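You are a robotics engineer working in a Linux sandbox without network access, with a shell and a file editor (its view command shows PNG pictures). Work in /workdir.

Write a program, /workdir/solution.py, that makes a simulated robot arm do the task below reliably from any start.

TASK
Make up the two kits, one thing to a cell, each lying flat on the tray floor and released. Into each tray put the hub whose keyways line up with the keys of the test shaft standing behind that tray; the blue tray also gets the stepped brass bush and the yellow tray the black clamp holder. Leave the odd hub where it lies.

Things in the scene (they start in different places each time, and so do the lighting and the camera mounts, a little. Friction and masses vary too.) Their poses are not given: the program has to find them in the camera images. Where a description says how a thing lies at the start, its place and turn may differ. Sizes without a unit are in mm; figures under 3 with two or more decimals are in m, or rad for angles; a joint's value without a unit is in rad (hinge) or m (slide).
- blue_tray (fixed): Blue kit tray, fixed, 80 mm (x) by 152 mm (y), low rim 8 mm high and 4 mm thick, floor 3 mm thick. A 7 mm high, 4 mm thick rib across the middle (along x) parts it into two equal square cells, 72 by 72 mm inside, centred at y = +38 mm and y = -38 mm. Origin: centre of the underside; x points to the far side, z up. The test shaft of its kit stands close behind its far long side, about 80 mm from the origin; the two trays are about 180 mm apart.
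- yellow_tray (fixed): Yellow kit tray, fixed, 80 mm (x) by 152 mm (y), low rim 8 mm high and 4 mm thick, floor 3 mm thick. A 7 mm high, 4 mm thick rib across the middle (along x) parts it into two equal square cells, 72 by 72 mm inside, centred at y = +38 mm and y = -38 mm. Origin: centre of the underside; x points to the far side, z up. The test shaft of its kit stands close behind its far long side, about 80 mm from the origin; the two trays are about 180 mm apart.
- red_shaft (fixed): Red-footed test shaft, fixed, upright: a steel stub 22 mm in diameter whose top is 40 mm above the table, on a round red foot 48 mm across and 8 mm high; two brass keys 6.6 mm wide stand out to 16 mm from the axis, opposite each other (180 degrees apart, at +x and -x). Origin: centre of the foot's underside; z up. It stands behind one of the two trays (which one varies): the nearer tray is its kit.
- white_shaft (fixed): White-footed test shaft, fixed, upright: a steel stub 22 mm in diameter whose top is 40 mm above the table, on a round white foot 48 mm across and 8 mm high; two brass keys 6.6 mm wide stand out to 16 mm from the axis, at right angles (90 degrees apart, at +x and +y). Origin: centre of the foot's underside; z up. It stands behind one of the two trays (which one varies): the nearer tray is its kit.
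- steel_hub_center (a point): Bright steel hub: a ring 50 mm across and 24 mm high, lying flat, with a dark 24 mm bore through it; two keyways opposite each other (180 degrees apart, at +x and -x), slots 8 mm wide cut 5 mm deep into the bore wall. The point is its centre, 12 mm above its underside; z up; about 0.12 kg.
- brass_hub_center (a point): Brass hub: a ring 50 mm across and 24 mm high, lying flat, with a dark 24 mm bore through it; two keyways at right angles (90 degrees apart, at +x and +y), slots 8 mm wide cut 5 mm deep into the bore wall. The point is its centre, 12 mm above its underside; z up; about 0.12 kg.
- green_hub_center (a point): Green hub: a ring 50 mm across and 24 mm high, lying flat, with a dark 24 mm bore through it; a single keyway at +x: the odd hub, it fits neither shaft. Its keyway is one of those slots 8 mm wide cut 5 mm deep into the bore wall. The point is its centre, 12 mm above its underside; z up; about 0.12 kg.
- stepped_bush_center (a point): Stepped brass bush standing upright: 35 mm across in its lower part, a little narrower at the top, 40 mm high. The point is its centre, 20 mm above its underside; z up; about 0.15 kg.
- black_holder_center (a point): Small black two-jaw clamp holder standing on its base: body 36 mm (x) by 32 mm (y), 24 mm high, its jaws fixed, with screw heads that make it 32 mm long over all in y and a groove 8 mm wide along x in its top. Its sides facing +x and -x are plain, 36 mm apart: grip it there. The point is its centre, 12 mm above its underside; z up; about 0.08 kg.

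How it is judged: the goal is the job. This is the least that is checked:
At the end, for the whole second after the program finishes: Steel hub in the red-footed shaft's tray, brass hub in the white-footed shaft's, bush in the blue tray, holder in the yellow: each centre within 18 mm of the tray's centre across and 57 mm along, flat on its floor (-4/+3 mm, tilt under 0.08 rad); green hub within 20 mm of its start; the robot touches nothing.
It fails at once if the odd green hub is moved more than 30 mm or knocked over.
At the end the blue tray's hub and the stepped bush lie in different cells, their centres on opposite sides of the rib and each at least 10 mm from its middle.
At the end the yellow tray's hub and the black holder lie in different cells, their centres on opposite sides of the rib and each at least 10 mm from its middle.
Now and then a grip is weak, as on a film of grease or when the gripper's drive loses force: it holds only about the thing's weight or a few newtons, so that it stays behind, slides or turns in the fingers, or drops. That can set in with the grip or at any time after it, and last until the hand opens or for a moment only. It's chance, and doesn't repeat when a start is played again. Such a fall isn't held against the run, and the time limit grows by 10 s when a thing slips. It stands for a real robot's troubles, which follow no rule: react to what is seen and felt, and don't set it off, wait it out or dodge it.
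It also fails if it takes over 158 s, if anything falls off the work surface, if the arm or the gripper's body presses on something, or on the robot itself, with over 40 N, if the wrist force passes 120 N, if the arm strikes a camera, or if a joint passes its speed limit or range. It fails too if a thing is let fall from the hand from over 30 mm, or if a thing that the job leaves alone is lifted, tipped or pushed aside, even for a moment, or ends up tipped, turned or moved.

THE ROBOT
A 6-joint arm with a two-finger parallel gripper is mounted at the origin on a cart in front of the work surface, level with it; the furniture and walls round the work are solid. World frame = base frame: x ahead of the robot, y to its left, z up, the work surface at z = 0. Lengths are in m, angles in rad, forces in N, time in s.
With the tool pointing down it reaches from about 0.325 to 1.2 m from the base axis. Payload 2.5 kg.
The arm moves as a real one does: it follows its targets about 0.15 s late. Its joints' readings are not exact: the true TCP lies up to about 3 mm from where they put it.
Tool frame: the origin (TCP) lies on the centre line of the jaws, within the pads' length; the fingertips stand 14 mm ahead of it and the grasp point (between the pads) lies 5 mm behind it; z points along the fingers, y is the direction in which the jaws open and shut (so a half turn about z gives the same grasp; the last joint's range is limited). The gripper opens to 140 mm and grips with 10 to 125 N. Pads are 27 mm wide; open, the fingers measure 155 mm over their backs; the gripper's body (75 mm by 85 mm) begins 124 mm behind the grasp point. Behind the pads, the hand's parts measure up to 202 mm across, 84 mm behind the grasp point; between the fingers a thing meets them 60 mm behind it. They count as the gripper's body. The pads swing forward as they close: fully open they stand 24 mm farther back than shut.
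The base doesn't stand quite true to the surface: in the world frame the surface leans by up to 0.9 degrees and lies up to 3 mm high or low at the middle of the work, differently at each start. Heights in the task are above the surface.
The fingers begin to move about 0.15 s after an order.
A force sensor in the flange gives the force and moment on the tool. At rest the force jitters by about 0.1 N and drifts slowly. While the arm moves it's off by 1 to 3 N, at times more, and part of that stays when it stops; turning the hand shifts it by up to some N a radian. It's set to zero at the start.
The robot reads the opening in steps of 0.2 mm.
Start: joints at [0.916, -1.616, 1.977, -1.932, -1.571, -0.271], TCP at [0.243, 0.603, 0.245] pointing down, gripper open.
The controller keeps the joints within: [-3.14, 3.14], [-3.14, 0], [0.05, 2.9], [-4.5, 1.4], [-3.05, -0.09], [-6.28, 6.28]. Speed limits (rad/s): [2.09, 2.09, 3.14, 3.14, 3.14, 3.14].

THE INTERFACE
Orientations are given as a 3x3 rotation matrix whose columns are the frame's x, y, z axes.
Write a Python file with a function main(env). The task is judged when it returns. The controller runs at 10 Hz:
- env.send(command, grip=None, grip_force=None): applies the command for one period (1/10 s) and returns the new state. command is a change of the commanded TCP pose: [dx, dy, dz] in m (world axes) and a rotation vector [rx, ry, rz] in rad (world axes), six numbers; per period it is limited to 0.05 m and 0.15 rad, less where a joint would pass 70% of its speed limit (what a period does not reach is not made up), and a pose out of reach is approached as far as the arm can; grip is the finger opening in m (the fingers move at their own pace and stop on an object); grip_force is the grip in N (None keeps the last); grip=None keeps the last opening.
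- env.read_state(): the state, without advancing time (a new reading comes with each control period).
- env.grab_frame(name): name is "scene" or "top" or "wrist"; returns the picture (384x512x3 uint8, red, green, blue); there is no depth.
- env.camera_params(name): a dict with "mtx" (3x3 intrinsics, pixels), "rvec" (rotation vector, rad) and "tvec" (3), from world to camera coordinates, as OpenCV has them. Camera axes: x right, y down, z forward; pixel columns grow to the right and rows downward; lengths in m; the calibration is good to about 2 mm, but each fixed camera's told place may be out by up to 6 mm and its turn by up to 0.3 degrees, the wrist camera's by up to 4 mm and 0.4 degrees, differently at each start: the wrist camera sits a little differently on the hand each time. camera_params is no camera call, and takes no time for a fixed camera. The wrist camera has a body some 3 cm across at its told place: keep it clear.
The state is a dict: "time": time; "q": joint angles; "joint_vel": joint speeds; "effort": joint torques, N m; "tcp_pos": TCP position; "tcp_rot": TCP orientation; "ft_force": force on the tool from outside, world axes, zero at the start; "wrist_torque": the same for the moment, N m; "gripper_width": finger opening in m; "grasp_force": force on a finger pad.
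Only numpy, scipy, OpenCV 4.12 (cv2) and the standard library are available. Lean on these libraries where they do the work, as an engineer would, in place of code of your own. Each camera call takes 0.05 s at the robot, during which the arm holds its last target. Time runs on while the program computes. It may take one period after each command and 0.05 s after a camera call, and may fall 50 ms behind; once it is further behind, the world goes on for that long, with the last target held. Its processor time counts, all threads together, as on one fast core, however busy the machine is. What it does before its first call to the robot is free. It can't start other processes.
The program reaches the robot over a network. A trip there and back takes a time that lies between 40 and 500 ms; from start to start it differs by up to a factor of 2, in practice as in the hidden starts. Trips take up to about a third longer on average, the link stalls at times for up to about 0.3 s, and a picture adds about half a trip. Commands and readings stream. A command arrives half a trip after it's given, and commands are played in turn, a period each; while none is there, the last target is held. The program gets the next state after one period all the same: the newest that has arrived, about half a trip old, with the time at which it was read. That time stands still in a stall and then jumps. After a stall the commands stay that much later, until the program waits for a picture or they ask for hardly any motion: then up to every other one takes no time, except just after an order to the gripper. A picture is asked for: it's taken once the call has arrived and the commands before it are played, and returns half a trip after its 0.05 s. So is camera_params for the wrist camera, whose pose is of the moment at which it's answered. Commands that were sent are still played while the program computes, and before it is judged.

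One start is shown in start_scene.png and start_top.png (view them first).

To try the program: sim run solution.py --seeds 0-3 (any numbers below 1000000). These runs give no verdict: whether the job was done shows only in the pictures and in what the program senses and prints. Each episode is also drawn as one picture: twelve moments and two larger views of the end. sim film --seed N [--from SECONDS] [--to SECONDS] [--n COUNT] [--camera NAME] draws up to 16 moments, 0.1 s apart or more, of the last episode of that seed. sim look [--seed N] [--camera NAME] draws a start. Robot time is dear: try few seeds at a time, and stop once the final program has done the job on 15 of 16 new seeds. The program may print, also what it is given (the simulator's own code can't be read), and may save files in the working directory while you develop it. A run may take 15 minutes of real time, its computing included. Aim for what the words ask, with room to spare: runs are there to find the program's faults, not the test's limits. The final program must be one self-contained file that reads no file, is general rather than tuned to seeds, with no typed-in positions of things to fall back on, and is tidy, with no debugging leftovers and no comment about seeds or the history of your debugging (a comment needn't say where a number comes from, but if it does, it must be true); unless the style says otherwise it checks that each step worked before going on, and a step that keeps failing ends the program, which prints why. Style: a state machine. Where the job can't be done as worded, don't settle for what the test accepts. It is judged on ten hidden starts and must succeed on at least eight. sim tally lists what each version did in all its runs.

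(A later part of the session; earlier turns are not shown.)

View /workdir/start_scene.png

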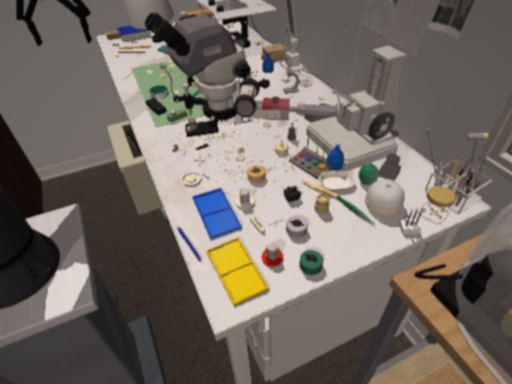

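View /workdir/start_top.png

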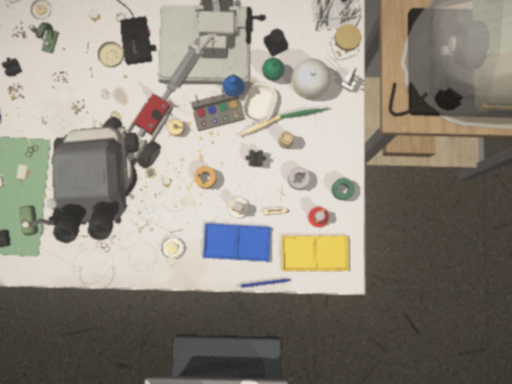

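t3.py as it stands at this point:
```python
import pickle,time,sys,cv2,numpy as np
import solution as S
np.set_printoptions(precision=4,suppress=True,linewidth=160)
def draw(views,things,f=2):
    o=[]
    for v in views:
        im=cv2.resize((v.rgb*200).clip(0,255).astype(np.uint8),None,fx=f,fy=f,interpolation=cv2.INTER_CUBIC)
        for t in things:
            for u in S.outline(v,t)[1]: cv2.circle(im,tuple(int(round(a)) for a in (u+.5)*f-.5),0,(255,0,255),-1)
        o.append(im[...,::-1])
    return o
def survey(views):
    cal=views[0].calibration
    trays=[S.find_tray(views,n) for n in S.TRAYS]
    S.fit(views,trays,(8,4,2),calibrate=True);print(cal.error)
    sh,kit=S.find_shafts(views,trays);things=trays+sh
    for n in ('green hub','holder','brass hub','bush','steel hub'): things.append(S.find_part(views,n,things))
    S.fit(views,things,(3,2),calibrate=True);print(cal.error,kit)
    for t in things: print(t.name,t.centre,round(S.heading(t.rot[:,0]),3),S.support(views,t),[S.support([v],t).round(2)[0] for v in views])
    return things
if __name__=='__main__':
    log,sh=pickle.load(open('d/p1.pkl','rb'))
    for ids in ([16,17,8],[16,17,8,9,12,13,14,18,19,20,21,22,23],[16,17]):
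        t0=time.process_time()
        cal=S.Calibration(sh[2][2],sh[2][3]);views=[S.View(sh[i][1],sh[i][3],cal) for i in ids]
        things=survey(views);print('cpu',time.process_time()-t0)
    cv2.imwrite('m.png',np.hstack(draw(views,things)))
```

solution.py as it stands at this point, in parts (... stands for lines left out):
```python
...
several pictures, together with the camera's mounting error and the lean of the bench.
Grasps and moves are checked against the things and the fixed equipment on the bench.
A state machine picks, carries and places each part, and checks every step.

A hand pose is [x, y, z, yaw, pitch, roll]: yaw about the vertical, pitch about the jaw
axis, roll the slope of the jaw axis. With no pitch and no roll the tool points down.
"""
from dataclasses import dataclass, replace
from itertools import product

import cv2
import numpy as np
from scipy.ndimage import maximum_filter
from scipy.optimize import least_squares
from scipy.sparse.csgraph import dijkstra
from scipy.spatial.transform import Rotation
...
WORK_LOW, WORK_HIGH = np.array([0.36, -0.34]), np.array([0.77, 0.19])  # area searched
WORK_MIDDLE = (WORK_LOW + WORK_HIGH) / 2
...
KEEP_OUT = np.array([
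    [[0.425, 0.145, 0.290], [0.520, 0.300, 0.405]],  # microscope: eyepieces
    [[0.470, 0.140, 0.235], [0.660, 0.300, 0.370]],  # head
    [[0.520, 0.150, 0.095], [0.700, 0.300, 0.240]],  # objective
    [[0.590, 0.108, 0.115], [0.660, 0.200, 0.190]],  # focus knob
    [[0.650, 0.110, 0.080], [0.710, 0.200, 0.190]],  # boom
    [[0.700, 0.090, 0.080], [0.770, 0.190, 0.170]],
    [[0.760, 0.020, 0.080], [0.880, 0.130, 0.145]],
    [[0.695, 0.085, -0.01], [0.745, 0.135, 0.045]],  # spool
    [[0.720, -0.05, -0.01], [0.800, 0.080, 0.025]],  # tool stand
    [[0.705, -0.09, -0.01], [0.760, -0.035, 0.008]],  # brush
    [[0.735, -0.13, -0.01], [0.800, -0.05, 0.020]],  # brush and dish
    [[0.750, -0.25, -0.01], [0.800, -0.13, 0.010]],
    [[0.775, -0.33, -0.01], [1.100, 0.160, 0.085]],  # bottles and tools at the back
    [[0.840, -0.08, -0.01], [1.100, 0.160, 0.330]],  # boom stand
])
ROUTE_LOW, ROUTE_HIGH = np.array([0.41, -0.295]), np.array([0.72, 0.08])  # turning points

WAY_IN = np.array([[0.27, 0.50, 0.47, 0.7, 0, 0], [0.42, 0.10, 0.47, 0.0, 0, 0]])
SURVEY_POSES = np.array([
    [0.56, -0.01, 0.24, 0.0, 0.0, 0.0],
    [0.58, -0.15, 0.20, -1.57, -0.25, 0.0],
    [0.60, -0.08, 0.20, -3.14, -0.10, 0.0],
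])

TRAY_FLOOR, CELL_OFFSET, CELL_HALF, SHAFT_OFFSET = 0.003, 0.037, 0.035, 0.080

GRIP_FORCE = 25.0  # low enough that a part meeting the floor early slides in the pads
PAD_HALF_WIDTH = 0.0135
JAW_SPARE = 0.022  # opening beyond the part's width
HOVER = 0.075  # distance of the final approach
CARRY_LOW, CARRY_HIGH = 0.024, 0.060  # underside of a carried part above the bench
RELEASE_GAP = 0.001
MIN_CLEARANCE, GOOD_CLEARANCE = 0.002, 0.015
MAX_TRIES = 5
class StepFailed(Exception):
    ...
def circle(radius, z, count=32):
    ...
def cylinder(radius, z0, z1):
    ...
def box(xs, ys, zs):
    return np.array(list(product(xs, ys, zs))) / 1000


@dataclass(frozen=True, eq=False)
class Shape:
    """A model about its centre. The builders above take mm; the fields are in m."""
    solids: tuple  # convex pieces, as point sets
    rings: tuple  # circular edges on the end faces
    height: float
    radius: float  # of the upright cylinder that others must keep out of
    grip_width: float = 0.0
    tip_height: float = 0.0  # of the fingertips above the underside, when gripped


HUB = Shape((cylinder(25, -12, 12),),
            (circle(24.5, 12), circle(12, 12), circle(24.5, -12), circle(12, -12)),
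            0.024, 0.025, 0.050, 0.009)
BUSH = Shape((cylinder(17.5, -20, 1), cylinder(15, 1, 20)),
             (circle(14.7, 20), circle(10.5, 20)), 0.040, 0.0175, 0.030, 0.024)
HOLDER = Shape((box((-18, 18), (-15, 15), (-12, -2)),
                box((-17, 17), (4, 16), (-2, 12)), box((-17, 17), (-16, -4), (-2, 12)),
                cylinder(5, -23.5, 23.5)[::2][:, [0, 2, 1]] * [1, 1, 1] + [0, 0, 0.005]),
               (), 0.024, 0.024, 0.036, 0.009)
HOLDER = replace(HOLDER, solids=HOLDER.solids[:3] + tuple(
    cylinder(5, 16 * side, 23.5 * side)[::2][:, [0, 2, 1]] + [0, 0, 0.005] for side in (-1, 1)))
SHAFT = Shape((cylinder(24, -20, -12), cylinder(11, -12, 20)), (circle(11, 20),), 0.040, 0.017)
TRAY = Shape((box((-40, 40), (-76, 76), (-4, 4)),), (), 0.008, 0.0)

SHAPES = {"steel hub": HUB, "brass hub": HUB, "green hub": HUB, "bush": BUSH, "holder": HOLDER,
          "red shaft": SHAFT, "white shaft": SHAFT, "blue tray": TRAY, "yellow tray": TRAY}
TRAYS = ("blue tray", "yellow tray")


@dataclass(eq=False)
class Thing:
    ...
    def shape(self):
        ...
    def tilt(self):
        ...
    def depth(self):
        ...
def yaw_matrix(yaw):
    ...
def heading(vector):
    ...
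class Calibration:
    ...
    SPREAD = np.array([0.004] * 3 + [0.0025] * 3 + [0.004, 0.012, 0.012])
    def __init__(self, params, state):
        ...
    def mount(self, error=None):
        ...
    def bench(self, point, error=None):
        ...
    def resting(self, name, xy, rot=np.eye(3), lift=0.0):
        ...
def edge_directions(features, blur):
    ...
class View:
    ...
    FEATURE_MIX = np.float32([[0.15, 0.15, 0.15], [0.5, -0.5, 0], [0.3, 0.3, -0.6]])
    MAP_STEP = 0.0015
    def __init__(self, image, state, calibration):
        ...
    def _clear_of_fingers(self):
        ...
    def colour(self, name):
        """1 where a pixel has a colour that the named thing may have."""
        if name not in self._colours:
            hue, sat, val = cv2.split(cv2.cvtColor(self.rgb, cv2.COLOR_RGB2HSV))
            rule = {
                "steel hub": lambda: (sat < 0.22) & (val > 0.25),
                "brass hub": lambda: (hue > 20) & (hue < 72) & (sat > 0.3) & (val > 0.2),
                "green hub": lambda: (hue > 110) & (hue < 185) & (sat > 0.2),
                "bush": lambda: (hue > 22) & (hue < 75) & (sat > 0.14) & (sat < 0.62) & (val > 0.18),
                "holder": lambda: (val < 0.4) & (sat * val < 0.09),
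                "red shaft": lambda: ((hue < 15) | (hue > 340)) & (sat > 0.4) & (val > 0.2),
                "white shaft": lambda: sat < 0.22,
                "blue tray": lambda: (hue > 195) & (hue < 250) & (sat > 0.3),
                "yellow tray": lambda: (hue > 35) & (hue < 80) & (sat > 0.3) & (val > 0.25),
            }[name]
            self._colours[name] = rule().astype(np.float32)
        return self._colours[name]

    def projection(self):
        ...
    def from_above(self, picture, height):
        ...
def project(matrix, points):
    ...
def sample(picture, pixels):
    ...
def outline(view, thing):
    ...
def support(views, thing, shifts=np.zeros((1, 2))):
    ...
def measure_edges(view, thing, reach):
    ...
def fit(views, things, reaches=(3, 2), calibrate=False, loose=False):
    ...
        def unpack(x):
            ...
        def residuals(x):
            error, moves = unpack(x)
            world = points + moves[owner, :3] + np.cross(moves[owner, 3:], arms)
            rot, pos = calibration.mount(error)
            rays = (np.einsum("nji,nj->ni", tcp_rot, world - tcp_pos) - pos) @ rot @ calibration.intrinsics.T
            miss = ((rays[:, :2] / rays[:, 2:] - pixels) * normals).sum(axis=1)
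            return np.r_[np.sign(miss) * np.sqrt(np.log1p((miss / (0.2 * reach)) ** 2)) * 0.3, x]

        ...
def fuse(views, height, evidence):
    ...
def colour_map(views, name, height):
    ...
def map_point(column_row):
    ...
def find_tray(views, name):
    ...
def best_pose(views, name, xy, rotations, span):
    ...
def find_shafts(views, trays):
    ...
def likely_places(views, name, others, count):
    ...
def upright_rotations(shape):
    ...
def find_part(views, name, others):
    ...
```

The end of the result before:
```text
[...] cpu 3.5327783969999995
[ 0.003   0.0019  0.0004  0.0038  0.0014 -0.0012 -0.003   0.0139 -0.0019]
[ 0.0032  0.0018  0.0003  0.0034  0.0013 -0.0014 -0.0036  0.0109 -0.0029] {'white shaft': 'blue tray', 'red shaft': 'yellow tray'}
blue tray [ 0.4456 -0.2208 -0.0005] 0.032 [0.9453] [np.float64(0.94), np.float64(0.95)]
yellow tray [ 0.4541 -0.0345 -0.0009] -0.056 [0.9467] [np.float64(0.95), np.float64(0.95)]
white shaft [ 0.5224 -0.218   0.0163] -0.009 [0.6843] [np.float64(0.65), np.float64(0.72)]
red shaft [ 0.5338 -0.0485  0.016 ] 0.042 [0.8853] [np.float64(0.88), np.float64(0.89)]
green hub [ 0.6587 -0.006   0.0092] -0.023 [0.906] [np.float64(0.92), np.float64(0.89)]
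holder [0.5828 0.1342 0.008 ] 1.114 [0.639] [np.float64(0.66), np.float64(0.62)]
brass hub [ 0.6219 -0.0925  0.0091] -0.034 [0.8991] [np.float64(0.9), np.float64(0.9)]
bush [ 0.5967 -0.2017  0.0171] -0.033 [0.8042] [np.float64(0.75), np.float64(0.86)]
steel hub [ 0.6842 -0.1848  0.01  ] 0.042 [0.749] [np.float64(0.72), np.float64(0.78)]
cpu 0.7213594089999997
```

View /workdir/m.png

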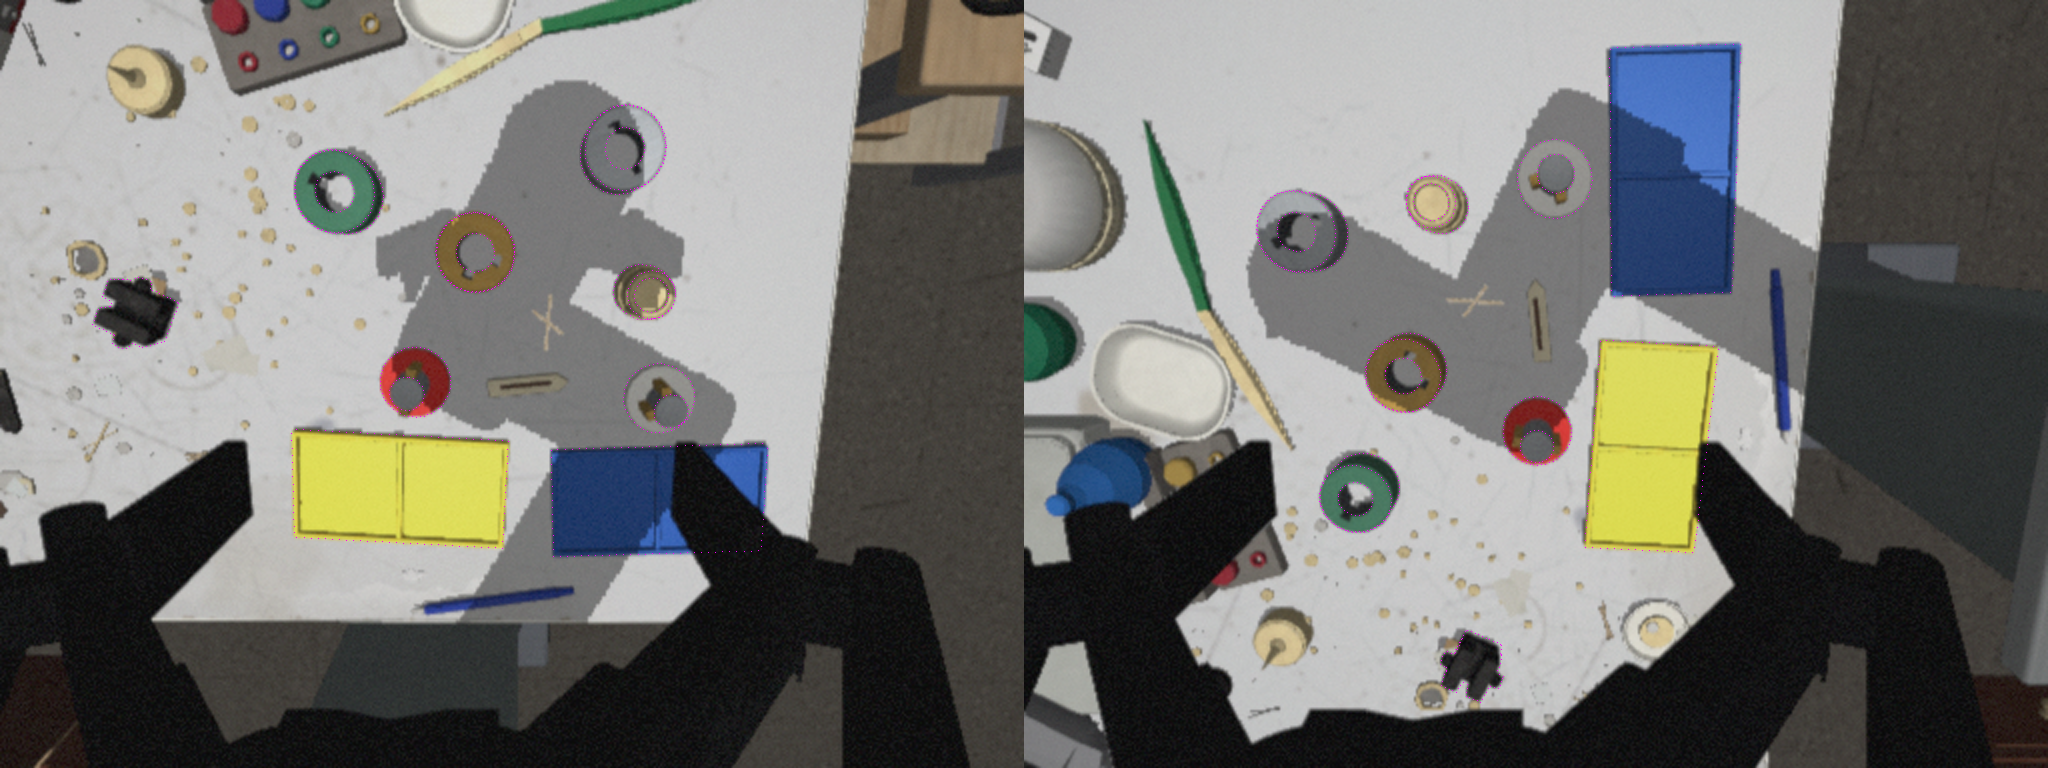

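```bash
cd /workdir; python3 - <<'E'
t=open('solution.py').read()
t=t.replace("""            return np.r_[np.sign""","""            # An outline that looks a little too fat or thin all round says nothing of range.
            fatness = np.bincount(owner, np.clip(miss, -1, 1)) / (np.bincount(owner) + 2)
            miss -= fatness[owner]
            return np.r_[np.sign""")
open('solution.py','w').write(t)
E
cat > t4.py <<'E'
from t3 import *
import io,contextlib
log,sh=pickle.load(open('d/p1.pkl','rb'))
for ids in ([16,17],[16,17,8],[16,17,12],[16,17,8,9,18,19,20,21,22,23],[16,17,8,9,12,13,14,18,19,20,21,22,23]):
    cal=S.Calibration(sh[2][2],sh[2][3]);views=[S.View(sh[i][1],sh[i][3],cal) for i in ids]
    with contextlib.redirect_stdout(io.StringIO()): things=survey(views)
    print(cal.error)
for v,i in zip(views,ids):
    o=[]
    for t in things:
        p,n,u=S.measure_edges(v,t,2)
        if len(p)<25: o.append(' '*17);continue
        m=((u-S.project(v.projection()[0],p))*n).sum(1);c=np.linalg.lstsq(np.c_[n,np.ones(len(n))],m,rcond=None)[0];o.append('%5.2f %5.2f %5.2f'%tuple(c))
    print(i,'|'.join(o))
rot,pos=cal.mount();M=cal.intrinsics@np.c_[rot.T,-rot.T@pos]
rows=[]
for i,w,z in((23,.14,-.010),(25,.08,.0078),(27,.05,.012),(29,0.0,.014)):
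    w=sh[i][3]['gripper_width'];r=[]
    for s in(-1,1):
        P=np.array([[.0135,s*w/2,z],[-.0135,s*w/2,z],[.0135,s*(w/2+.0075),z]]);u=S.project(M,P);c=np.round(u[0]).astype(int)
        im=cv2.resize(sh[i][1][c[1]-15:c[1]+45,c[0]-30:c[0]+30],None,fx=8,fy=8,interpolation=cv2.INTER_CUBIC)
        for q in u: cv2.circle(im,tuple(((q-c+[30,15]+.5)*8).astype(int)),3,(255,0,255),-1)
        r.append(im)
    rows.append(np.vstack(r))
cv2.imwrite('m.png',np.hstack(rows)[...,::-1])
E
python3 t4.py
```

View /workdir/m.png

```text
[ 0.0034  0.0015  0.0002  0.0028  0.0013 -0.0005 -0.0013  0.0004 -0.0011]
[ 0.0041  0.0013 -0.0012  0.0024  0.0014  0.0019 -0.0031  0.0017 -0.0022]
[ 0.0039  0.0022 -0.0011  0.0026  0.0011  0.0018 -0.0038  0.0002 -0.0012]
[ 0.0011  0.0048 -0.0013  0.0037 -0.0003  0.0019 -0.0042  0.0004  0.0008]
[ 0.0016  0.004  -0.0019  0.0034  0.0002  0.002  -0.0042  0.0005  0.0008]
16 -0.17  0.36 -0.44| 0.03  0.23 -0.46|-0.26 -0.03 -0.46| 0.02  0.01 -0.48| 0.03 -0.08 -0.02| 0.15  0.12 -1.05|-0.07 -0.09 -0.04|-0.28  0.10  0.05|-0.02  0.00  0.15
17 -0.30  0.49 -0.43|-0.23  0.22 -0.45|-0.19  0.10 -0.53|-0.22  0.13 -0.51|-0.23  0.04 -0.07|-0.29  0.17 -0.81|-0.16 -0.01 -0.05|-0.13  0.22  0.16|-0.06  0.04  0.20
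8  0.36 -0.48 -0.36| 0.26 -0.37 -0.16|-0.14 -0.19 -0.59| 0.28 -0.44 -0.42| 0.00 -0.17 -0.06| 0.09 -0.06 -0.66| 0.10 -0.27 -0.01|-0.04 -0.35  0.10| 0.13 -0.60  0.19
9  0.68 -0.47 -0.15| 0.29 -0.21 -0.15|                 | 0.24 -0.60 -0.46|                 | 0.00  0.05 -0.84| 0.01 -0.09 -0.16| 1.56 -2.14  0.26|                 
12                  | 0.20  0.11 -0.47|                 |-0.00  0.30 -0.32| 0.25  0.42 -0.06| 0.06  0.32 -0.97|                 |                 |                 
13                  |                 |                 |-0.39 -0.38 -0.59|-0.11  0.17 -0.17| 0.04  0.20 -1.12|-0.22 -0.02 -0.06|                 |                 
14                  |-0.42  0.09 -0.37|                 |-0.44 -0.40 -0.56|-0.62  0.43 -0.26|-0.25  0.35 -0.82|-0.39  0.72  0.33|                 |                 
18  0.18 -0.03 -0.45|                 | 0.06 -0.06 -0.57| 0.16  0.31 -0.89|-0.04 -1.08 -0.78|                 | 0.04 -0.54 -0.09| 0.19 -0.14  0.22| 0.24 -0.19  0.18
19  0.08  0.53 -0.49| 0.01  0.40 -0.44| 0.19  0.18 -0.61| 0.15  0.13 -0.63| 0.16 -0.14 -0.03|                 | 0.07 -0.19 -0.03| 0.06  0.03  0.12| 0.39  0.10  0.23
20 -0.07  0.81 -0.52|-0.10  0.25 -0.52|                 |-0.12  0.07 -0.53| 0.33  0.16 -0.07| 0.17  0.08 -0.92| 0.23  0.56 -0.08|                 | 0.01  0.04  0.33
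21 -0.03 -0.07 -0.20| 0.03 -0.15 -0.21|-0.20  0.11 -0.83|-0.22 -0.12 -0.50| 0.24  0.04 -0.07| 0.07  0.15 -0.69| 0.14 -0.03 -0.04| 0.21  0.44 -0.08| 1.30  0.17 -0.60
22 -0.04 -0.26 -0.29| 0.06  0.41 -0.22| 0.04 -0.38 -0.59|-0.12  0.02 -0.65|                 |                 |-0.15 -0.63  0.02|-0.01 -0.33  0.08|-0.19 -0.29  0.11
23  0.37  0.24 -0.27| 0.08  0.08 -0.27| 0.07 -0.10 -0.65| 0.37  0.25 -0.78|                 |                 |                 |                 |
```

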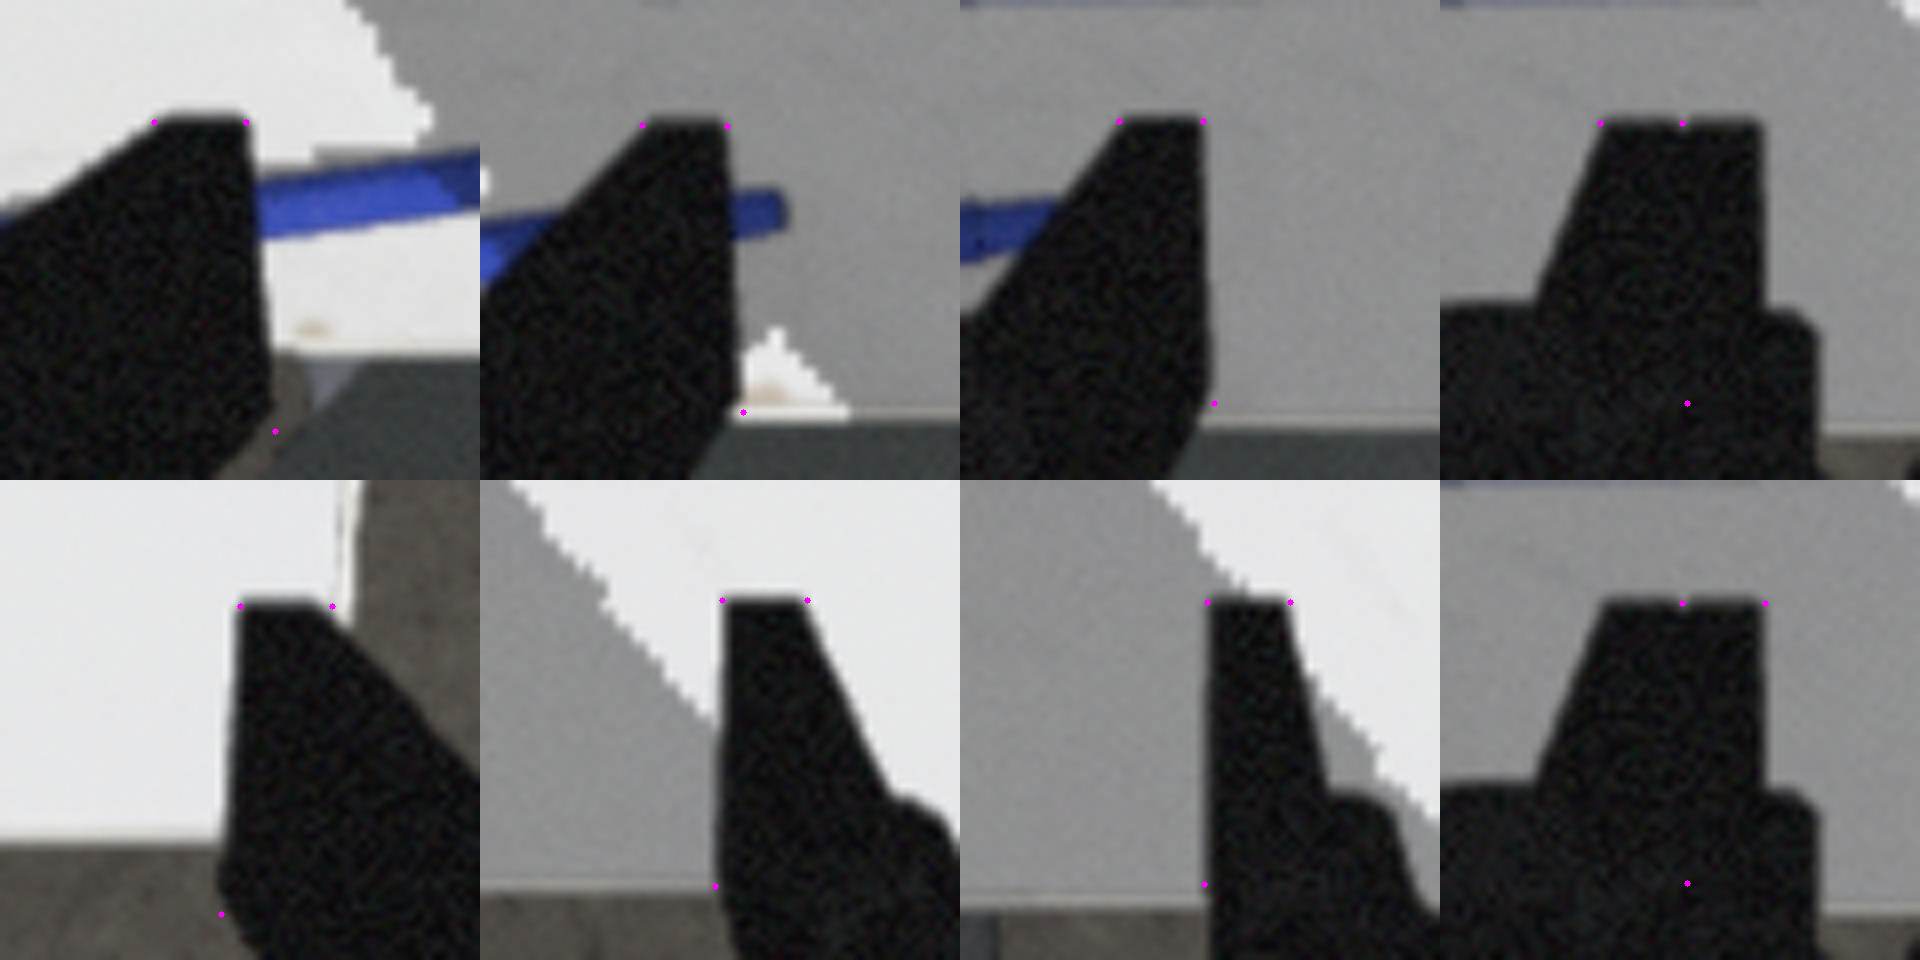

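```bash
cd /workdir; python3 - <<'E'
t=open('solution.py').read()
a=t.index("HOLDER = Shape(");b=t.index("SHAFT = Shape")
t=t[:a]+'''SCREWS = tuple(cylinder(5, 16 * side, 23 * side)[::2][:, [0, 2, 1]] + [0, 0, 0.005] for side in (-1, 1))
HOLDER = Shape((box((-18, 18), (-15, 15), (-12, -2)), box((-17, 17), (4.5, 15.5), (-2, 12)),
                box((-17, 17), (-15.5, -4.5), (-2, 12)), *SCREWS), (), 0.024, 0.024, 0.036, 0.009)
'''+t[b:]
a=t.index("SURVEY_POSES");b=t.index("TRAY_FLOOR")
t=t[:a]+'''SURVEY_POSES = np.array([
    [0.57, -0.04, 0.24, 0.0, 0.0, 0.0],
    [0.58, -0.12, 0.18, -1.57, -0.25, 0.0],
    [0.56, -0.10, 0.20, -3.14, -0.25, 0.0],
    [0.61, -0.08, 0.20, -3.14, 0.30, 0.0],
])
OPEN_SPACE = np.array([0.55, -0.12, 0.14])  # where the hand can turn freely

'''+t[b:]
t+='''

# ----------------------------------------------------------------------------- planning

def tool_rotation(pose):
    return Rotation.from_euler("ZXY", np.asarray(pose)[..., [3, 5, 4]] + [0, np.pi, 0])


def tip_reach(opening):
    """How far the fingertips stand ahead of the TCP."""
    return 0.014 - 0.024 * (opening / 0.14) ** 2.4


def backed_off(pose, distance):
    return pose - distance * np.r_[tool_rotation(pose).as_matrix()[:, 2], 0, 0, 0]


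def raised(pose, height):
    return pose + [0, 0, height, 0, 0, 0]


def hand_spheres(opening, held=None):
    """Rows of x, y, z and radius in the tool frame, covering hand, camera and held part."""
    tip, half = tip_reach(opening), opening / 2
    rows = [[0.073, 0.018, -0.21, 0.028]]
    rows += [[0, 0, -back, 0.05] for back in np.arange(0.155, 0.41, 0.035)]
    for side in (-1, 1):
        rows += [[x, side * (half + 0.004), tip - back, 0.005]
                 for x in (-0.009, 0, 0.009) for back in (0.005, 0.018, 0.031, 0.044)]
        rows += [[0, side * (half + 0.006), tip - 0.065, 0.016], [0, side * (half + 0.013), tip - 0.09, 0.02],
                 [0, side * max(0.042, half + 0.01), tip - 0.12, 0.022], [0, side * 0.042, -0.135, 0.022]]
    if held is not None:
        rim = circle(1000 * held.shape.radius - 6, 6 - 500 * held.shape.height, 16)
        rows += [[*point, 0.006] for point in held.centre + rim @ held.rot.T]
    return np.array(rows)


def wrist_spheres(tcp, axis):
    """Centres of 50 mm spheres on the wrist and forearm, and whether the arm can fold so."""
    up = np.array([0, 0, 1.0])
    wrist = tcp - 0.346 * axis
    pan = np.arctan2(wrist[:, 1], wrist[:, 0]) - np.arcsin(np.minimum(0.174 / np.hypot(*wrist[:, :2].T), 1))
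    left = np.c_[-np.sin(pan), np.cos(pan), np.zeros(len(pan))]
    outward = np.cross(axis, left)
    outward /= np.linalg.norm(outward, axis=1, keepdims=True)
    knuckle = wrist - 0.12 * outward
    centres = [wrist - k * outward for k in (0.04, 0.08, 0.12, 0.165)]
    centres += [knuckle - k * left for k in (0.06, 0.135, 0.18)] + [knuckle - 0.135 * left + 0.08 * up]
    span = np.linalg.norm(knuckle - 0.174 * left - 0.181 * up, axis=1)
    return np.stack(centres, axis=1), span > 0.25


def clearance(poses, spheres, things):
    """For each hand pose, the least gap to the keep-out boxes and the things."""
    poses = np.atleast_2d(poses)
    rot = tool_rotation(poses).as_matrix()
    wrist, reachable = wrist_spheres(poses[:, :3], rot[:, :, 2])
    centres = np.hstack([poses[:, None, :3] + spheres[:, :3] @ rot.transpose(0, 2, 1), wrist])
    radii = np.r_[spheres[:, 3], np.full(wrist.shape[1], 0.05)]
    gaps = [np.linalg.norm(centres - np.clip(centres, low, high), axis=2) for low, high in KEEP_OUT]
    for thing in things:
        if thing.shape is not TRAY:
            offset = centres - thing.centre
            radius = thing.shape.radius + 0.01 * np.sin(thing.tilt)
            gaps.append(np.hypot(np.maximum(np.hypot(offset[..., 0], offset[..., 1]) - radius, 0),
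                                 np.maximum(offset[..., 2] - thing.depth, 0)))
    return np.where(reachable, (np.min(gaps, axis=0) - radii).min(axis=1), -1.0)


def path_clearance(path, spheres, things):
    poses = [np.linspace(a, b, 2 + int(np.abs((b - a) * [1, 1, 1, 0.15, 0.3, 0.3]).max() / 0.012))
             for a, b in zip(path, path[1:])]
    return clearance(np.vstack(poses), spheres, things).min()


def tightness(gap):
    """A cost that is 0 with good clearance and infinite with too little."""
    return np.where(gap < MIN_CLEARANCE, np.inf, 3 * np.maximum(1 - gap / GOOD_CLEARANCE, 0) ** 2)


def yaw_choices(base, step):
    """base plus multiples of step, over the range that the last joint is to use."""
    yaws = base % step + step * np.arange(-int(7 / step), int(7 / step))
    return yaws[(yaws > -5.2) & (yaws < 2.1)]


def grasp_pose(part, yaw, pitch, roll):
    """The hand pose with the part between the pads and the fingertips well off the bench."""
    shape = part.shape
    rot = tool_rotation([0, 0, 0, yaw, pitch, roll]).as_matrix()
    lowest_corner = PAD_HALF_WIDTH * abs(rot[2, 0]) + (shape.grip_width / 2 + 0.007) * abs(rot[2, 1])
    tip = part.centre + [0, 0, shape.tip_height - part.depth + lowest_corner]
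    tip[:2] += 0.016 * np.sin(pitch) * np.cos(pitch) * np.array([np.cos(yaw), np.sin(yaw)])
    return np.r_[tip - tip_reach(shape.grip_width) * rot[:, 2], yaw, pitch, roll]


def plan_grasp(part, others, present_yaw):
    """The grasp with the best mix of clearance, upright hand and little turning."""
    if part.shape is HOLDER:
        angles = product(yaw_choices(heading(part.rot[:, 0]) + np.pi / 2, np.pi),
                         np.radians(np.arange(-40, 41, 5)), np.radians(np.arange(-16, 17, 4)))
    else:
        angles = product(yaw_choices(0, np.pi / 12), np.radians(np.arange(-30, 31, 6)), [0])
    grasps = np.array([grasp_pose(part, *triple) for triple in angles])
    axes = np.pad(tool_rotation(grasps).as_matrix()[:, :, 2], ((0, 0), (0, 3)))
    spheres = hand_spheres(part.shape.grip_width + JAW_SPARE)
    gap = np.min([clearance(grasps - back * axes, spheres, others) for back in (0, HOVER / 2, HOVER)], axis=0)
    cost = (tightness(gap) + 2 * np.abs(grasps[:, 4]) + 8 * np.abs(grasps[:, 5])
            + 0.08 * np.abs(grasps[:, 3] - present_yaw))
    if np.isinf(cost.min()):
        raise StepFailed(f"there is no room to grasp the {part.name}")
    return grasps[cost.argmin()]


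def plan_transit(start, goal, spheres, things):
    """Waypoints for the empty hand: straight, or by way of the open space."""
    leave, arrive = np.r_[OPEN_SPACE, start[3:]], np.r_[OPEN_SPACE, goal[3:]]
    paths = [[goal], [arrive, goal], [leave, goal], [leave, arrive, goal]]
    costs = [tightness(path_clearance([start, *path], spheres, things)) + 0.1 * len(path) for path in paths]
    if np.isinf(min(costs)):
        raise StepFailed("there is no clear way for the hand")
    return paths[np.argmin(costs)]


def plan_route(start, goal, part, obstacles):
    """The shortest way in x and y that takes a part round the obstacles, or None."""
    obstacles = [thing for thing in obstacles if thing.shape is not TRAY]
    centres = np.array([thing.centre[:2] for thing in obstacles])
    radii = np.array([thing.shape.radius for thing in obstacles]) + part.shape.grip_width / 2 + 0.021
    nodes = (centres[:, None] + 1.05 * radii[:, None, None] * circle(1000, 0, 12)[:, :2]).reshape(-1, 2)
    nodes = np.vstack([start, goal, nodes[((nodes > ROUTE_LOW) & (nodes < ROUTE_HIGH)).all(axis=1)]])
    radii = np.minimum(radii, np.linalg.norm(centres - nodes[:2, None], axis=2).min(axis=0) - 0.001)
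    legs = nodes[None] - nodes[:, None]
    lengths = np.linalg.norm(legs, axis=2)
    passable = np.ones(lengths.shape, bool)
    for centre, radius in zip(centres, radii):
        offset = (centre - nodes)[:, None]
        share = np.clip((offset * legs).sum(axis=2) / (lengths ** 2 + 1e-12), 0, 1)
        passable &= np.linalg.norm(offset - share[..., None] * legs, axis=2) > radius
    previous = dijkstra((lengths + 0.04) * passable, indices=0, return_predecessors=True)[1]
    if previous[1] < 0:
        return None
    order = [1]
    while order[-1] != 0:
        order.append(previous[order[-1]])
    return nodes[order[::-1]]


def in_tool_frame(part, pose):
    rot = tool_rotation(pose).as_matrix()
    return replace(part, centre=rot.T @ (part.centre - pose[:3]), rot=rot.T @ part.rot)


def pose_holding(held, centre, angles):
    """The hand pose with these angles that puts the held part's centre at centre."""
    return np.r_[centre - tool_rotation(np.r_[0, 0, 0, angles]).apply(held.centre), angles]


@dataclass
class Carry:
    path: list  # from the lift-off to above the cell
    release: np.ndarray
    target: Thing
    cost: float


def plan_carry(part, grasp, cell, others, calibration):
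    """Carry low and round the other things, so that a slip is only a short fall.

    Where they bar the way, carry above them, but still not over the odd hub.
    """
    held = in_tool_frame(part, grasp)
    loaded = hand_spheres(part.shape.grip_width, held)
    opened = hand_spheres(part.shape.grip_width + JAW_SPARE)
    target = calibration.resting(part.name, cell, lift=TRAY_FLOOR)
    odd = [thing for thing in others if thing.name == "green hub"]
    down = -tool_rotation(grasp).as_matrix()[2, 2]
    best = None
    for height, obstacles, penalty in ((CARRY_LOW, others, 0), (CARRY_HIGH, odd, 2)):
        lifted = backed_off(grasp, height / down)
        first = part.centre + lifted[:3] - grasp[:3]
        route = plan_route(first[:2], cell, part, obstacles)
        if route is None:
            continue
        run = np.r_[0, np.cumsum(np.linalg.norm(np.diff(route, axis=0), axis=1))]
        stops = np.c_[route, calibration.bench(route) + height + part.shape.height / 2][1:]
        for yaw in sorted(yaw_choices(grasp[3], np.pi / 8), key=lambda yaw: abs(yaw - grasp[3])):
            cost = penalty + run[-1] + 0.15 * abs(yaw - grasp[3])
            if best is not None and cost > best.cost:
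                break
            angles = np.array([yaw, grasp[4], grasp[5] / 2])
            release = raised(pose_holding(held, target.centre, angles), RELEASE_GAP + 0.018 * abs(angles[2]))
            cost += tightness(path_clearance([release, backed_off(release, HOVER)], opened, others))
            if np.isinf(cost):
                continue
            for delay in (1, 3):  # turn evenly, or late
                path = [lifted] + [pose_holding(held, stop, grasp[3:] + share ** delay * (angles - grasp[3:]))
                                   for stop, share in zip(stops, run[1:] / run[-1])]
                total = cost + tightness(path_clearance([*path, release], loaded, others))
                if total < (np.inf if best is None else best.cost):
                    turned = replace(target, rot=yaw_matrix(heading(part.rot[:, 0]) + yaw - grasp[3]))
                    best = Carry(path, release, turned, float(total))
    return best


# -------------------------------------------------------------------------------- robot

class Robot:
    """Smooth moves, the gripper and the wrist camera, over the delayed link."""

    def __init__(self, env):
        self.env = env
        params = env.camera_params("wrist")
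        self.state = env.read_state()
        self.calibration = Calibration(params, self.state)
        self.pose = np.r_[self.state["tcp_pos"], heading(self.state["tcp_rot"][:, 0]), 0, 0]
        self.opening = self.state["gripper_width"]
        self._trust_reading()

    def _trust_reading(self):
        self.sent_pos, self.sent_rot = self.state["tcp_pos"], Rotation.from_matrix(self.state["tcp_rot"])

    def step(self, pose, grip=None):
        rot = tool_rotation(pose)
        command = np.r_[pose[:3] - self.sent_pos, (rot * self.sent_rot.inv()).as_rotvec()]
        self.state = self.env.send(command, grip=grip, grip_force=GRIP_FORCE)
        self.pose, self.sent_pos, self.sent_rot = pose, pose[:3], rot

    def move(self, goal, speed=0.3, turn_rate=1.1, watch=None):
        """Move in a straight line; return False if watch() cut the move short."""
        start = self.pose
        change = goal - start
        cruise = max(np.linalg.norm(change[:3]) / speed, np.linalg.norm(change[3:]) / turn_rate)
        count = int(np.ceil(10 * cruise)) + 3
        pace = np.minimum(np.minimum(np.arange(1, count + 1), np.arange(count, 0, -1)), 4)
        for share in np.cumsum(pace) / pace.sum():
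            self.step(start + share * change)
            if watch is not None and watch():
                return False
        return True

    def wait(self, periods):
        for _ in range(periods):
            self.step(self.pose)

    def settle(self):
        """Wait until the readings show the arm at rest at its target."""
        for _ in range(25):
            self.step(self.pose)
            if (np.abs(self.state["joint_vel"]).max() < 0.01
                    and np.linalg.norm(self.state["tcp_pos"] - self.pose[:3]) < 0.0006):
                return
        self._trust_reading()

    def order_grip(self, opening):
        self.opening = opening
        self.step(self.pose, grip=opening)

    def await_opening(self):
        for _ in range(40):
            if abs(self.state["gripper_width"] - self.opening) < 0.003:
                return
            self.step(self.pose)
        raise StepFailed("the fingers do not reach their opening")

    def close(self):
        """Close the fingers until they stop; return the width at which they did."""
        before = self.state["gripper_width"]
        self.order_grip(0.0)
        steady = self.state
        for _ in range(40):
            self.step(self.pose)
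            width = self.state["gripper_width"]
            if abs(width - steady["gripper_width"]) > 0.0005 or width > before - 0.002:
                steady = self.state
            elif self.state["time"] - steady["time"] > 0.25:
                break
        return self.state["gripper_width"]

    def force_watch(self, limit):
        rest = self.state["ft_force"]
        return lambda: np.linalg.norm(self.state["ft_force"] - rest) > limit

    def look(self):
        self.settle()
        image = self.env.grab_frame("wrist")
        self.state = self.env.read_state()
        return View(image, self.state, self.calibration)


# ------------------------------------------------------------------------ state machine

class State(Enum):
    ENTER = auto()
    SURVEY = auto()
    CHOOSE = auto()
    APPROACH = auto()
    GRASP = auto()
    CARRY = auto()
    SET_DOWN = auto()
    INSPECT = auto()
    RECOVER = auto()
    FINAL_CHECK = auto()
    DONE = auto()


class Kitting:
    """Each state is the method of the same name; it returns the next state."""

    def __init__(self, env):
        self.robot = Robot(env)
        self.calibration = self.robot.calibration
        self.things = {}
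        self.tray_of = {}  # part's name -> its tray's name
        self.odd_start = None
        self.part = self.grasp_at = self.plan = None
        self.held_width = 0.0

    def run(self):
        state, failures = State.ENTER, Counter()
        while state is not State.DONE:
            try:
                state = getattr(self, state.name.lower())()
            except StepFailed as failure:
                self.say(f"{state.name} failed: {failure}")
                job = state.name if self.part is None else self.part.name
                failures[job] += 1
                if failures[job] >= MAX_TRIES:
                    self.say(f"giving up after {MAX_TRIES} failures: {failure}")
                    return
                state = State.RECOVER if self.things else State.SURVEY

    # States

    def enter(self):
        for pose in WAY_IN:
            self.robot.move(pose, speed=0.4)
        return State.SURVEY

    def survey(self):
        views = []
        for pose in SURVEY_POSES:
            self.robot.move(pose)
            views.append(self.robot.look())
        trays = [find_tray(views, name) for name in TRAYS]
        fit(views, trays, reaches=(8, 4), calibrate=True)
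        shafts, kit = find_shafts(views, trays)
        things = trays + shafts
        for name in ("green hub", "holder", "brass hub", "bush", "steel hub"):
            things.append(find_part(views, name, things))
        fit(views, things, calibrate=True)
        self.things = {thing.name: thing for thing in things}
        self.odd_start = self.things["green hub"].centre
        # The steel hub's keyways match the red-footed shaft, the brass hub's the white-footed.
        self.tray_of = {"steel hub": kit["red shaft"], "brass hub": kit["white shaft"],
                        "bush": "blue tray", "holder": "yellow tray"}
        self.say(f"kits: {self.tray_of}")
        return State.CHOOSE

    def choose(self):
        self.part = None
        waiting = [self.things[name] for name in self.tray_of if not self.is_placed(name)]
        if not waiting:
            return State.FINAL_CHECK
        options = []
        for part in waiting:
            grasp = plan_grasp(part, self.others(part), self.robot.pose[3])
            plan = None if grasp is None else self.best_carry(part, grasp)
            if plan is not None:
                options.append((plan.cost + 2 * part.centre[0], part, grasp))
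        if not options:
            raise StepFailed("there is no room to move the " + " or the ".join(part.name for part in waiting))
        _, self.part, self.grasp_at = min(options, key=lambda option: option[0])
        return State.APPROACH

    def approach(self):
        robot, part = self.robot, self.part
        robot.order_grip(part.shape.grip_width + JAW_SPARE)
        self.travel(backed_off(self.grasp_at, HOVER))
        seen = self.confirm(robot.look(), part, 0.006)
        yaw, pitch, roll = self.grasp_at[3:]
        if part.shape is HOLDER:
            yaw += heading(part.rot.T @ seen.rot[:, 0])
        self.part = self.things[part.name] = seen
        self.grasp_at = grasp_pose(seen, yaw, pitch, roll)
        self.plan = self.best_carry(seen, self.grasp_at)
        if self.plan is None:
            raise StepFailed(f"there is no clear way to carry the {part.name}")
        return State.GRASP

    def grasp(self):
        robot, part = self.robot, self.part
        robot.await_opening()
        bumped = robot.force_watch(20)
        if not (robot.move(backed_off(self.grasp_at, 0.03), speed=0.12, watch=bumped)
                and robot.move(self.grasp_at, speed=0.05, watch=bumped)):
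            raise StepFailed(f"the fingers met something on the way to the {part.name}")
        self.held_width = robot.close()
        if not -0.004 < self.held_width - part.shape.grip_width < 0.007:
            raise StepFailed(f"the fingers closed to {1000 * self.held_width:.0f} mm on the {part.name}")
        return State.CARRY

    def carry(self):
        robot = self.robot
        lift, *route = self.plan.path
        robot.move(lift, speed=0.08, watch=self.slipped)
        for pose in route:
            self.check_grip()
            robot.move(pose, speed=0.15, turn_rate=0.9, watch=self.slipped)
        return State.SET_DOWN

    def set_down(self):
        robot, release = self.robot, self.plan.release
        ready = raised(release, CARRY_LOW - TRAY_FLOOR - RELEASE_GAP)
        if robot.pose[2] > ready[2] + 0.005:
            self.check_grip()
            robot.move(ready, speed=0.08, watch=self.slipped)
        robot.settle()
        self.check_grip()
        touched = robot.force_watch(8)
        robot.move(raised(release, 0.006), speed=0.06, watch=lambda: touched() or self.slipped())
        if not touched():
            self.check_grip()
            robot.move(release, speed=0.015, watch=touched)
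        robot.wait(1)
        self.things[self.part.name] = self.plan.target
        robot.order_grip(self.part.shape.grip_width + JAW_SPARE)
        robot.await_opening()
        robot.move(backed_off(release, HOVER), speed=0.15)
        return State.INSPECT

    def inspect(self):
        name = self.part.name
        self.things[name] = self.confirm(self.robot.look(), self.plan.target, 0.009)
        if not self.is_placed(name):
            raise StepFailed(f"the {name} does not lie within its cell")
        self.say(f"the {name} is in the {self.tray_of[name]}")
        return State.CHOOSE

    def recover(self):
        raise StepFailed("todo")

    def final_check(self):
        return State.DONE

    # Helpers

    def say(self, text):
        print(f"[{self.robot.state['time']:5.1f} s] {text}")

    def others(self, part):
        return [thing for name, thing in self.things.items() if name != part.name]

    def travel(self, goal):
        spheres = hand_spheres(max(self.robot.opening, self.robot.state["gripper_width"]))
        for pose in plan_transit(self.robot.pose, goal, spheres, self.things.values()):
            self.robot.move(pose)

    def cells(self, name):
        tray = self.things[self.tray_of[name]]
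        return [tray.centre[:2] + side * CELL_OFFSET * tray.rot[:2, 1] for side in (-1, 1)]

    def best_carry(self, part, grasp):
        """The best way to a free cell of the part's tray, or None."""
        others = self.others(part)
        free = [cell for cell in self.cells(part.name)
                if all(np.linalg.norm(other.centre[:2] - cell) > CELL_HALF + other.shape.radius
                       for other in others if other.name in self.tray_of)]
        plans = [plan_carry(part, grasp, cell, others, self.calibration) for cell in free]
        return min((plan for plan in plans if plan is not None), key=lambda plan: plan.cost, default=None)

    def is_placed(self, name):
        """Whether the part stands upright within the walls of a cell of its own tray."""
        part, tray = self.things[name], self.things[self.tray_of[name]]
        base = (part.centre + part.shape.solids[0] @ part.rot.T)[:, :2]
        inside = any(np.abs((base - cell) @ tray.rot[:2, :2]).max() < CELL_HALF + 0.002 for cell in self.cells(name))
        return inside and part.tilt < 0.08

    def confirm(self, view, part, span):
        """The part as the view shows it, which must be within span of where it is expected."""
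        steps = np.arange(-span, span + 1e-6, 0.0015)
        shifts = np.array(list(product(steps, steps)))
        shift = shifts[support([view], part, shifts).argmax()]
        seen = replace(part, centre=part.centre + np.r_[shift, 0])
        fit([view], [seen])
        if support([view], seen)[0] < 0.4:
            raise StepFailed(f"the {part.name} is not as expected")
        return seen

    def slipped(self):
        return self.robot.state["gripper_width"] < self.held_width - 0.004

    def check_grip(self):
        if self.slipped():
            raise StepFailed(f"the {self.part.name} slipped out of the fingers")


def main(env):
    Kitting(env).run()
'''
t=t.replace("""    if np.isinf(cost.min()):
        raise StepFailed(f"there is no room to grasp the {part.name}")
    return grasps[cost.argmin()]""","""    return grasps[cost.argmin()] if np.isfinite(cost.min()) else None""")
t=t.replace("from dataclasses import dataclass, replace\n","from collections import Counter\nfrom dataclasses import dataclass, replace\nfrom enum import Enum, auto\n")
open('solution.py','w').write(t)
E
cat > t5.py <<'E'
from t3 import *
log,sh=pickle.load(open('d/p1.pkl','rb'));cal=S.Calibration(sh[2][2],sh[2][3])
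print(S.tool_rotation([0,0,0,0,.3,0]).as_matrix(),S.tool_rotation([0,0,0,0,0,.3]).as_matrix())
p0=np.r_[0.243,0.603,0.245,1.187,0,0]
path=[p0,*S.WAY_IN,*S.SURVEY_POSES]
print([S.path_clearance(path[i:i+2],S.hand_spheres(.14),[]).round(3) for i in range(len(path)-1)])
oth=[cal.resting('red shaft',(.535,-.03)),cal.resting('white shaft',(.535,-.21)),cal.resting('green hub',(.66,-.25))]
for xy in((.583,.133),(.62,.105),(.66,.075),(.6,.06),(.715,-.135),(.68,0.02),(.6,-.3)):
    for n,yaws in(('steel hub',[0]),('bush',[0]),('holder',range(0,180,20))):
        for y in yaws:
            p=cal.resting(n,xy,S.yaw_matrix(np.radians(y)));t0=time.process_time();g=S.plan_grasp(p,oth,-3.)
            if g is None: print(xy,n,y,None);continue
            c=S.plan_carry(p,g,np.array([.455,0.01]),oth,cal)
            if abs(g[4:]).sum()>0 or c is None or c.cost>1: print(xy,n,y,np.degrees(g[3:]).round(),S.clearance(g,S.hand_spheres(p.shape.grip_width+.022),oth).round(3),c and (round(c.cost,2),len(c.path),np.degrees(c.release[3]).round()),round(time.process_time()-t0,2))
E
python3 t5.py
```

```text
[[ 0.9553  0.      0.2955]
 [ 0.     -1.     -0.    ]
 [ 0.2955  0.     -0.9553]] [[ 1.      0.      0.    ]
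 [ 0.     -0.9553  0.2955]
 [ 0.     -0.2955 -0.9553]]
[np.float64(0.188), np.float64(0.075), np.float64(0.012), np.float64(0.077), np.float64(0.134), np.float64(0.111)]
(0.583, 0.133) steel hub 0 [-120.  -30.    0.] [0.007] (0.16, 2, np.float64(-120.0)) 0.04
(0.583, 0.133) bush 0 [-120.  -30.    0.] [0.009] (1.3, 2, np.float64(-120.0)) 0.06
(0.583, 0.133) holder 0 [-90. -40.   0.] [0.018] (0.16, 2, np.float64(-90.0)) 0.06
(0.583, 0.133) holder 20 [-250.   40.   -8.] [0.002] (0.33, 2, np.float64(-250.0)) 0.07
(0.583, 0.133) holder 40 None
(0.583, 0.133) holder 60 None
(0.583, 0.133) holder 80 None
(0.583, 0.133) holder 100 None
(0.583, 0.133) holder 120 [-150.  -40.  -16.] [0.004] (0.21, 2, np.float64(-128.0)) 0.04
(0.583, 0.133) holder 140 [-130.  -40.    0.] [0.01] (0.22, 2, np.float64(-108.0)) 0.04
(0.583, 0.133) holder 160 [-110.  -35.    0.] [0.019] (0.16, 2, np.float64(-110.0)) 0.06
(0.62, 0.105) steel hub 0 [-105.  -24.    0.] [0.013] (0.18, 2, np.float64(-105.0)) 0.04
(0.62, 0.105) bush 0 [-105.  -30.    0.] [0.016] (0.18, 2, np.float64(-105.0)) 0.04
(0.62, 0.105) holder 0 [-90. -25.   0.] [0.012] (0.19, 2, np.float64(-90.0)) 0.05
(0.62, 0.105) holder 20 [-250.   40.    0.] [0.01] (0.19, 2, np.float64(-250.0)) 0.06
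(0.62, 0.105) holder 40 [-230.   40.  -16.] [0.003] (0.21, 2, np.float64(-230.0)) 0.04
(0.62, 0.105) holder 60 None
(0.62, 0.105) holder 80 None
(0.62, 0.105) holder 100 [-170.  -35.   -8.] [0.002] (1.04, 2, np.float64(-125.0)) 0.06
(0.62, 0.105) holder 120 [-150.  -40.    0.] [0.015] (0.29, 2, np.float64(-105.0)) 0.04
(0.62, 0.105) holder 140 [-130.  -30.    0.] [0.014] (0.21, 2, np.float64(-130.0)) 0.04
(0.62, 0.105) holder 160 [-110.  -25.    0.] [0.013] (0.18, 2, np.float64(-110.0)) 0.05
(0.66, 0.075) steel hub 0 [-120.  -18.    0.] [0.012] (0.21, 3, np.float64(-120.0)) 0.03
(0.66, 0.075) bush 0 [-120.  -18.    0.] [0.011] (0.21, 2, np.float64(-120.0)) 0.03
(0.66, 0.075) holder 0 None
(0.66, 0.075) holder 20 [-70.  -5.  16.] [0.002] (0.21, 2, np.float64(-70.0)) 0.06
(0.66, 0.075) holder 40 [-230.   10.  -16.] [0.002] (0.21, 2, np.float64(-230.0)) 0.04
(0.66, 0.075) holder 60 [-210.    5.  -16.] [0.005] (0.22, 2, np.float64(-210.0)) 0.03
(0.66, 0.075) holder 80 None
(0.66, 0.075) holder 100 [-170.  -40.  -16.] [0.004] (0.31, 2, np.float64(-125.0)) 0.04
(0.66, 0.075) holder 120 [-150.  -40.    0.] [0.012] (0.31, 2, np.float64(-105.0)) 0.04
(0.66, 0.075) holder 140 [-130.  -25.    0.] [0.015] (0.21, 2, np.float64(-130.0)) 0.04
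(0.66, 0.075) holder 160 [-110.  -10.    0.] [0.007] (0.36, 2, np.float64(-110.0)) 0.06
(0.6, 0.06) steel hub 0 [-90.  -6.   0.] [0.014] (0.15, 3, np.float64(-90.0)) 0.03
(0.6, 0.06) bush 0 [-105.   -6.    0.] [0.013] (0.15, 2, np.float64(-105.0)) 0.03
(0.6, 0.06) holder 0 [-90. -10.   0.] [0.024] (0.15, 2, np.float64(-90.0)) 0.05
(0.6, 0.06) holder 20 [-70. -10.   0.] [0.023] (0.15, 2, np.float64(-70.0)) 0.05
(0.6, 0.06) holder 40 [-230.   10.    0.] [0.013] (0.15, 2, np.float64(-230.0)) 0.04
(0.6, 0.06) holder 60 [-210.   30.    0.] [0.012] (0.26, 2, np.float64(-210.0)) 0.04
(0.6, 0.06) holder 80 [-190.  -35.   -4.] [0.014] None 0.08
(0.6, 0.06) holder 100 [-170.  -25.    0.] [0.016] (0.26, 2, np.float64(-125.0)) 0.04
(0.6, 0.06) holder 120 [-150.  -10.    0.] [0.012] (0.15, 2, np.float64(-150.0)) 0.04
(0.6, 0.06) holder 140 [-130.  -10.    0.] [0.019] (0.15, 2, np.float64(-130.0)) 0.03
(0.6, 0.06) holder 160 [-110.  -10.    0.] [0.023] (0.15, 2, np.float64(-110.0)) 0.05
(0.715, -0.135) steel hub 0 [-150.  -24.    0.] [0.011] (0.76, 4, np.float64(-127.0)) 0.06
(0.715, -0.135) bush 0 [-165.    0.    0.] [0.017] (1.03, 4, np.float64(-165.0)) 0.09
(0.715, -0.135) holder 0 [-90.  -5.  16.] [0.008] (0.91, 4, np.float64(-90.0)) 0.11
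(0.715, -0.135) holder 20 [-250.    0.  -16.] [0.007] (0.99, 4, np.float64(-250.0)) 0.1
(0.715, -0.135) holder 40 [-230.    0.  -16.] [0.007] (1.07, 4, np.float64(-230.0)) 0.09
(0.715, -0.135) holder 60 [-210.   -5.  -16.] [0.009] (1.01, 4, np.float64(-210.0)) 0.09
(0.715, -0.135) holder 80 [-190.   25.    0.] [0.004] (1.95, 4, np.float64(-190.0)) 0.07
(0.715, -0.135) holder 100 [-170.   -5.    0.] [0.01] (1.62, 4, np.float64(-170.0)) 0.1
(0.715, -0.135) holder 120 [-150.    0.    0.] [0.007] (1.77, 4, np.float64(-150.0)) 0.1
(0.715, -0.135) holder 140 [-130.  -15.    4.] [0.011] (1.01, 4, np.float64(-130.0)) 0.07
(0.715, -0.135) holder 160 [-110.   20.    4.] [0.006] (2.17, 4, np.float64(-200.0)) 0.09
(0.68, 0.02) holder 0 [-90.   0.   4.] [0.003] (0.23, 3, np.float64(-90.0)) 0.05
(0.68, 0.02) holder 20 [-250.   20.    0.] [0.002] (0.25, 3, np.float64(-250.0)) 0.05
(0.68, 0.02) holder 80 [-190.   -5.    0.] [0.013] (0.38, 3, np.float64(-168.0)) 0.05
(0.68, 0.02) holder 160 [-110.  -15.   16.] [0.01] (0.22, 3, np.float64(-110.0)) 0.06
```

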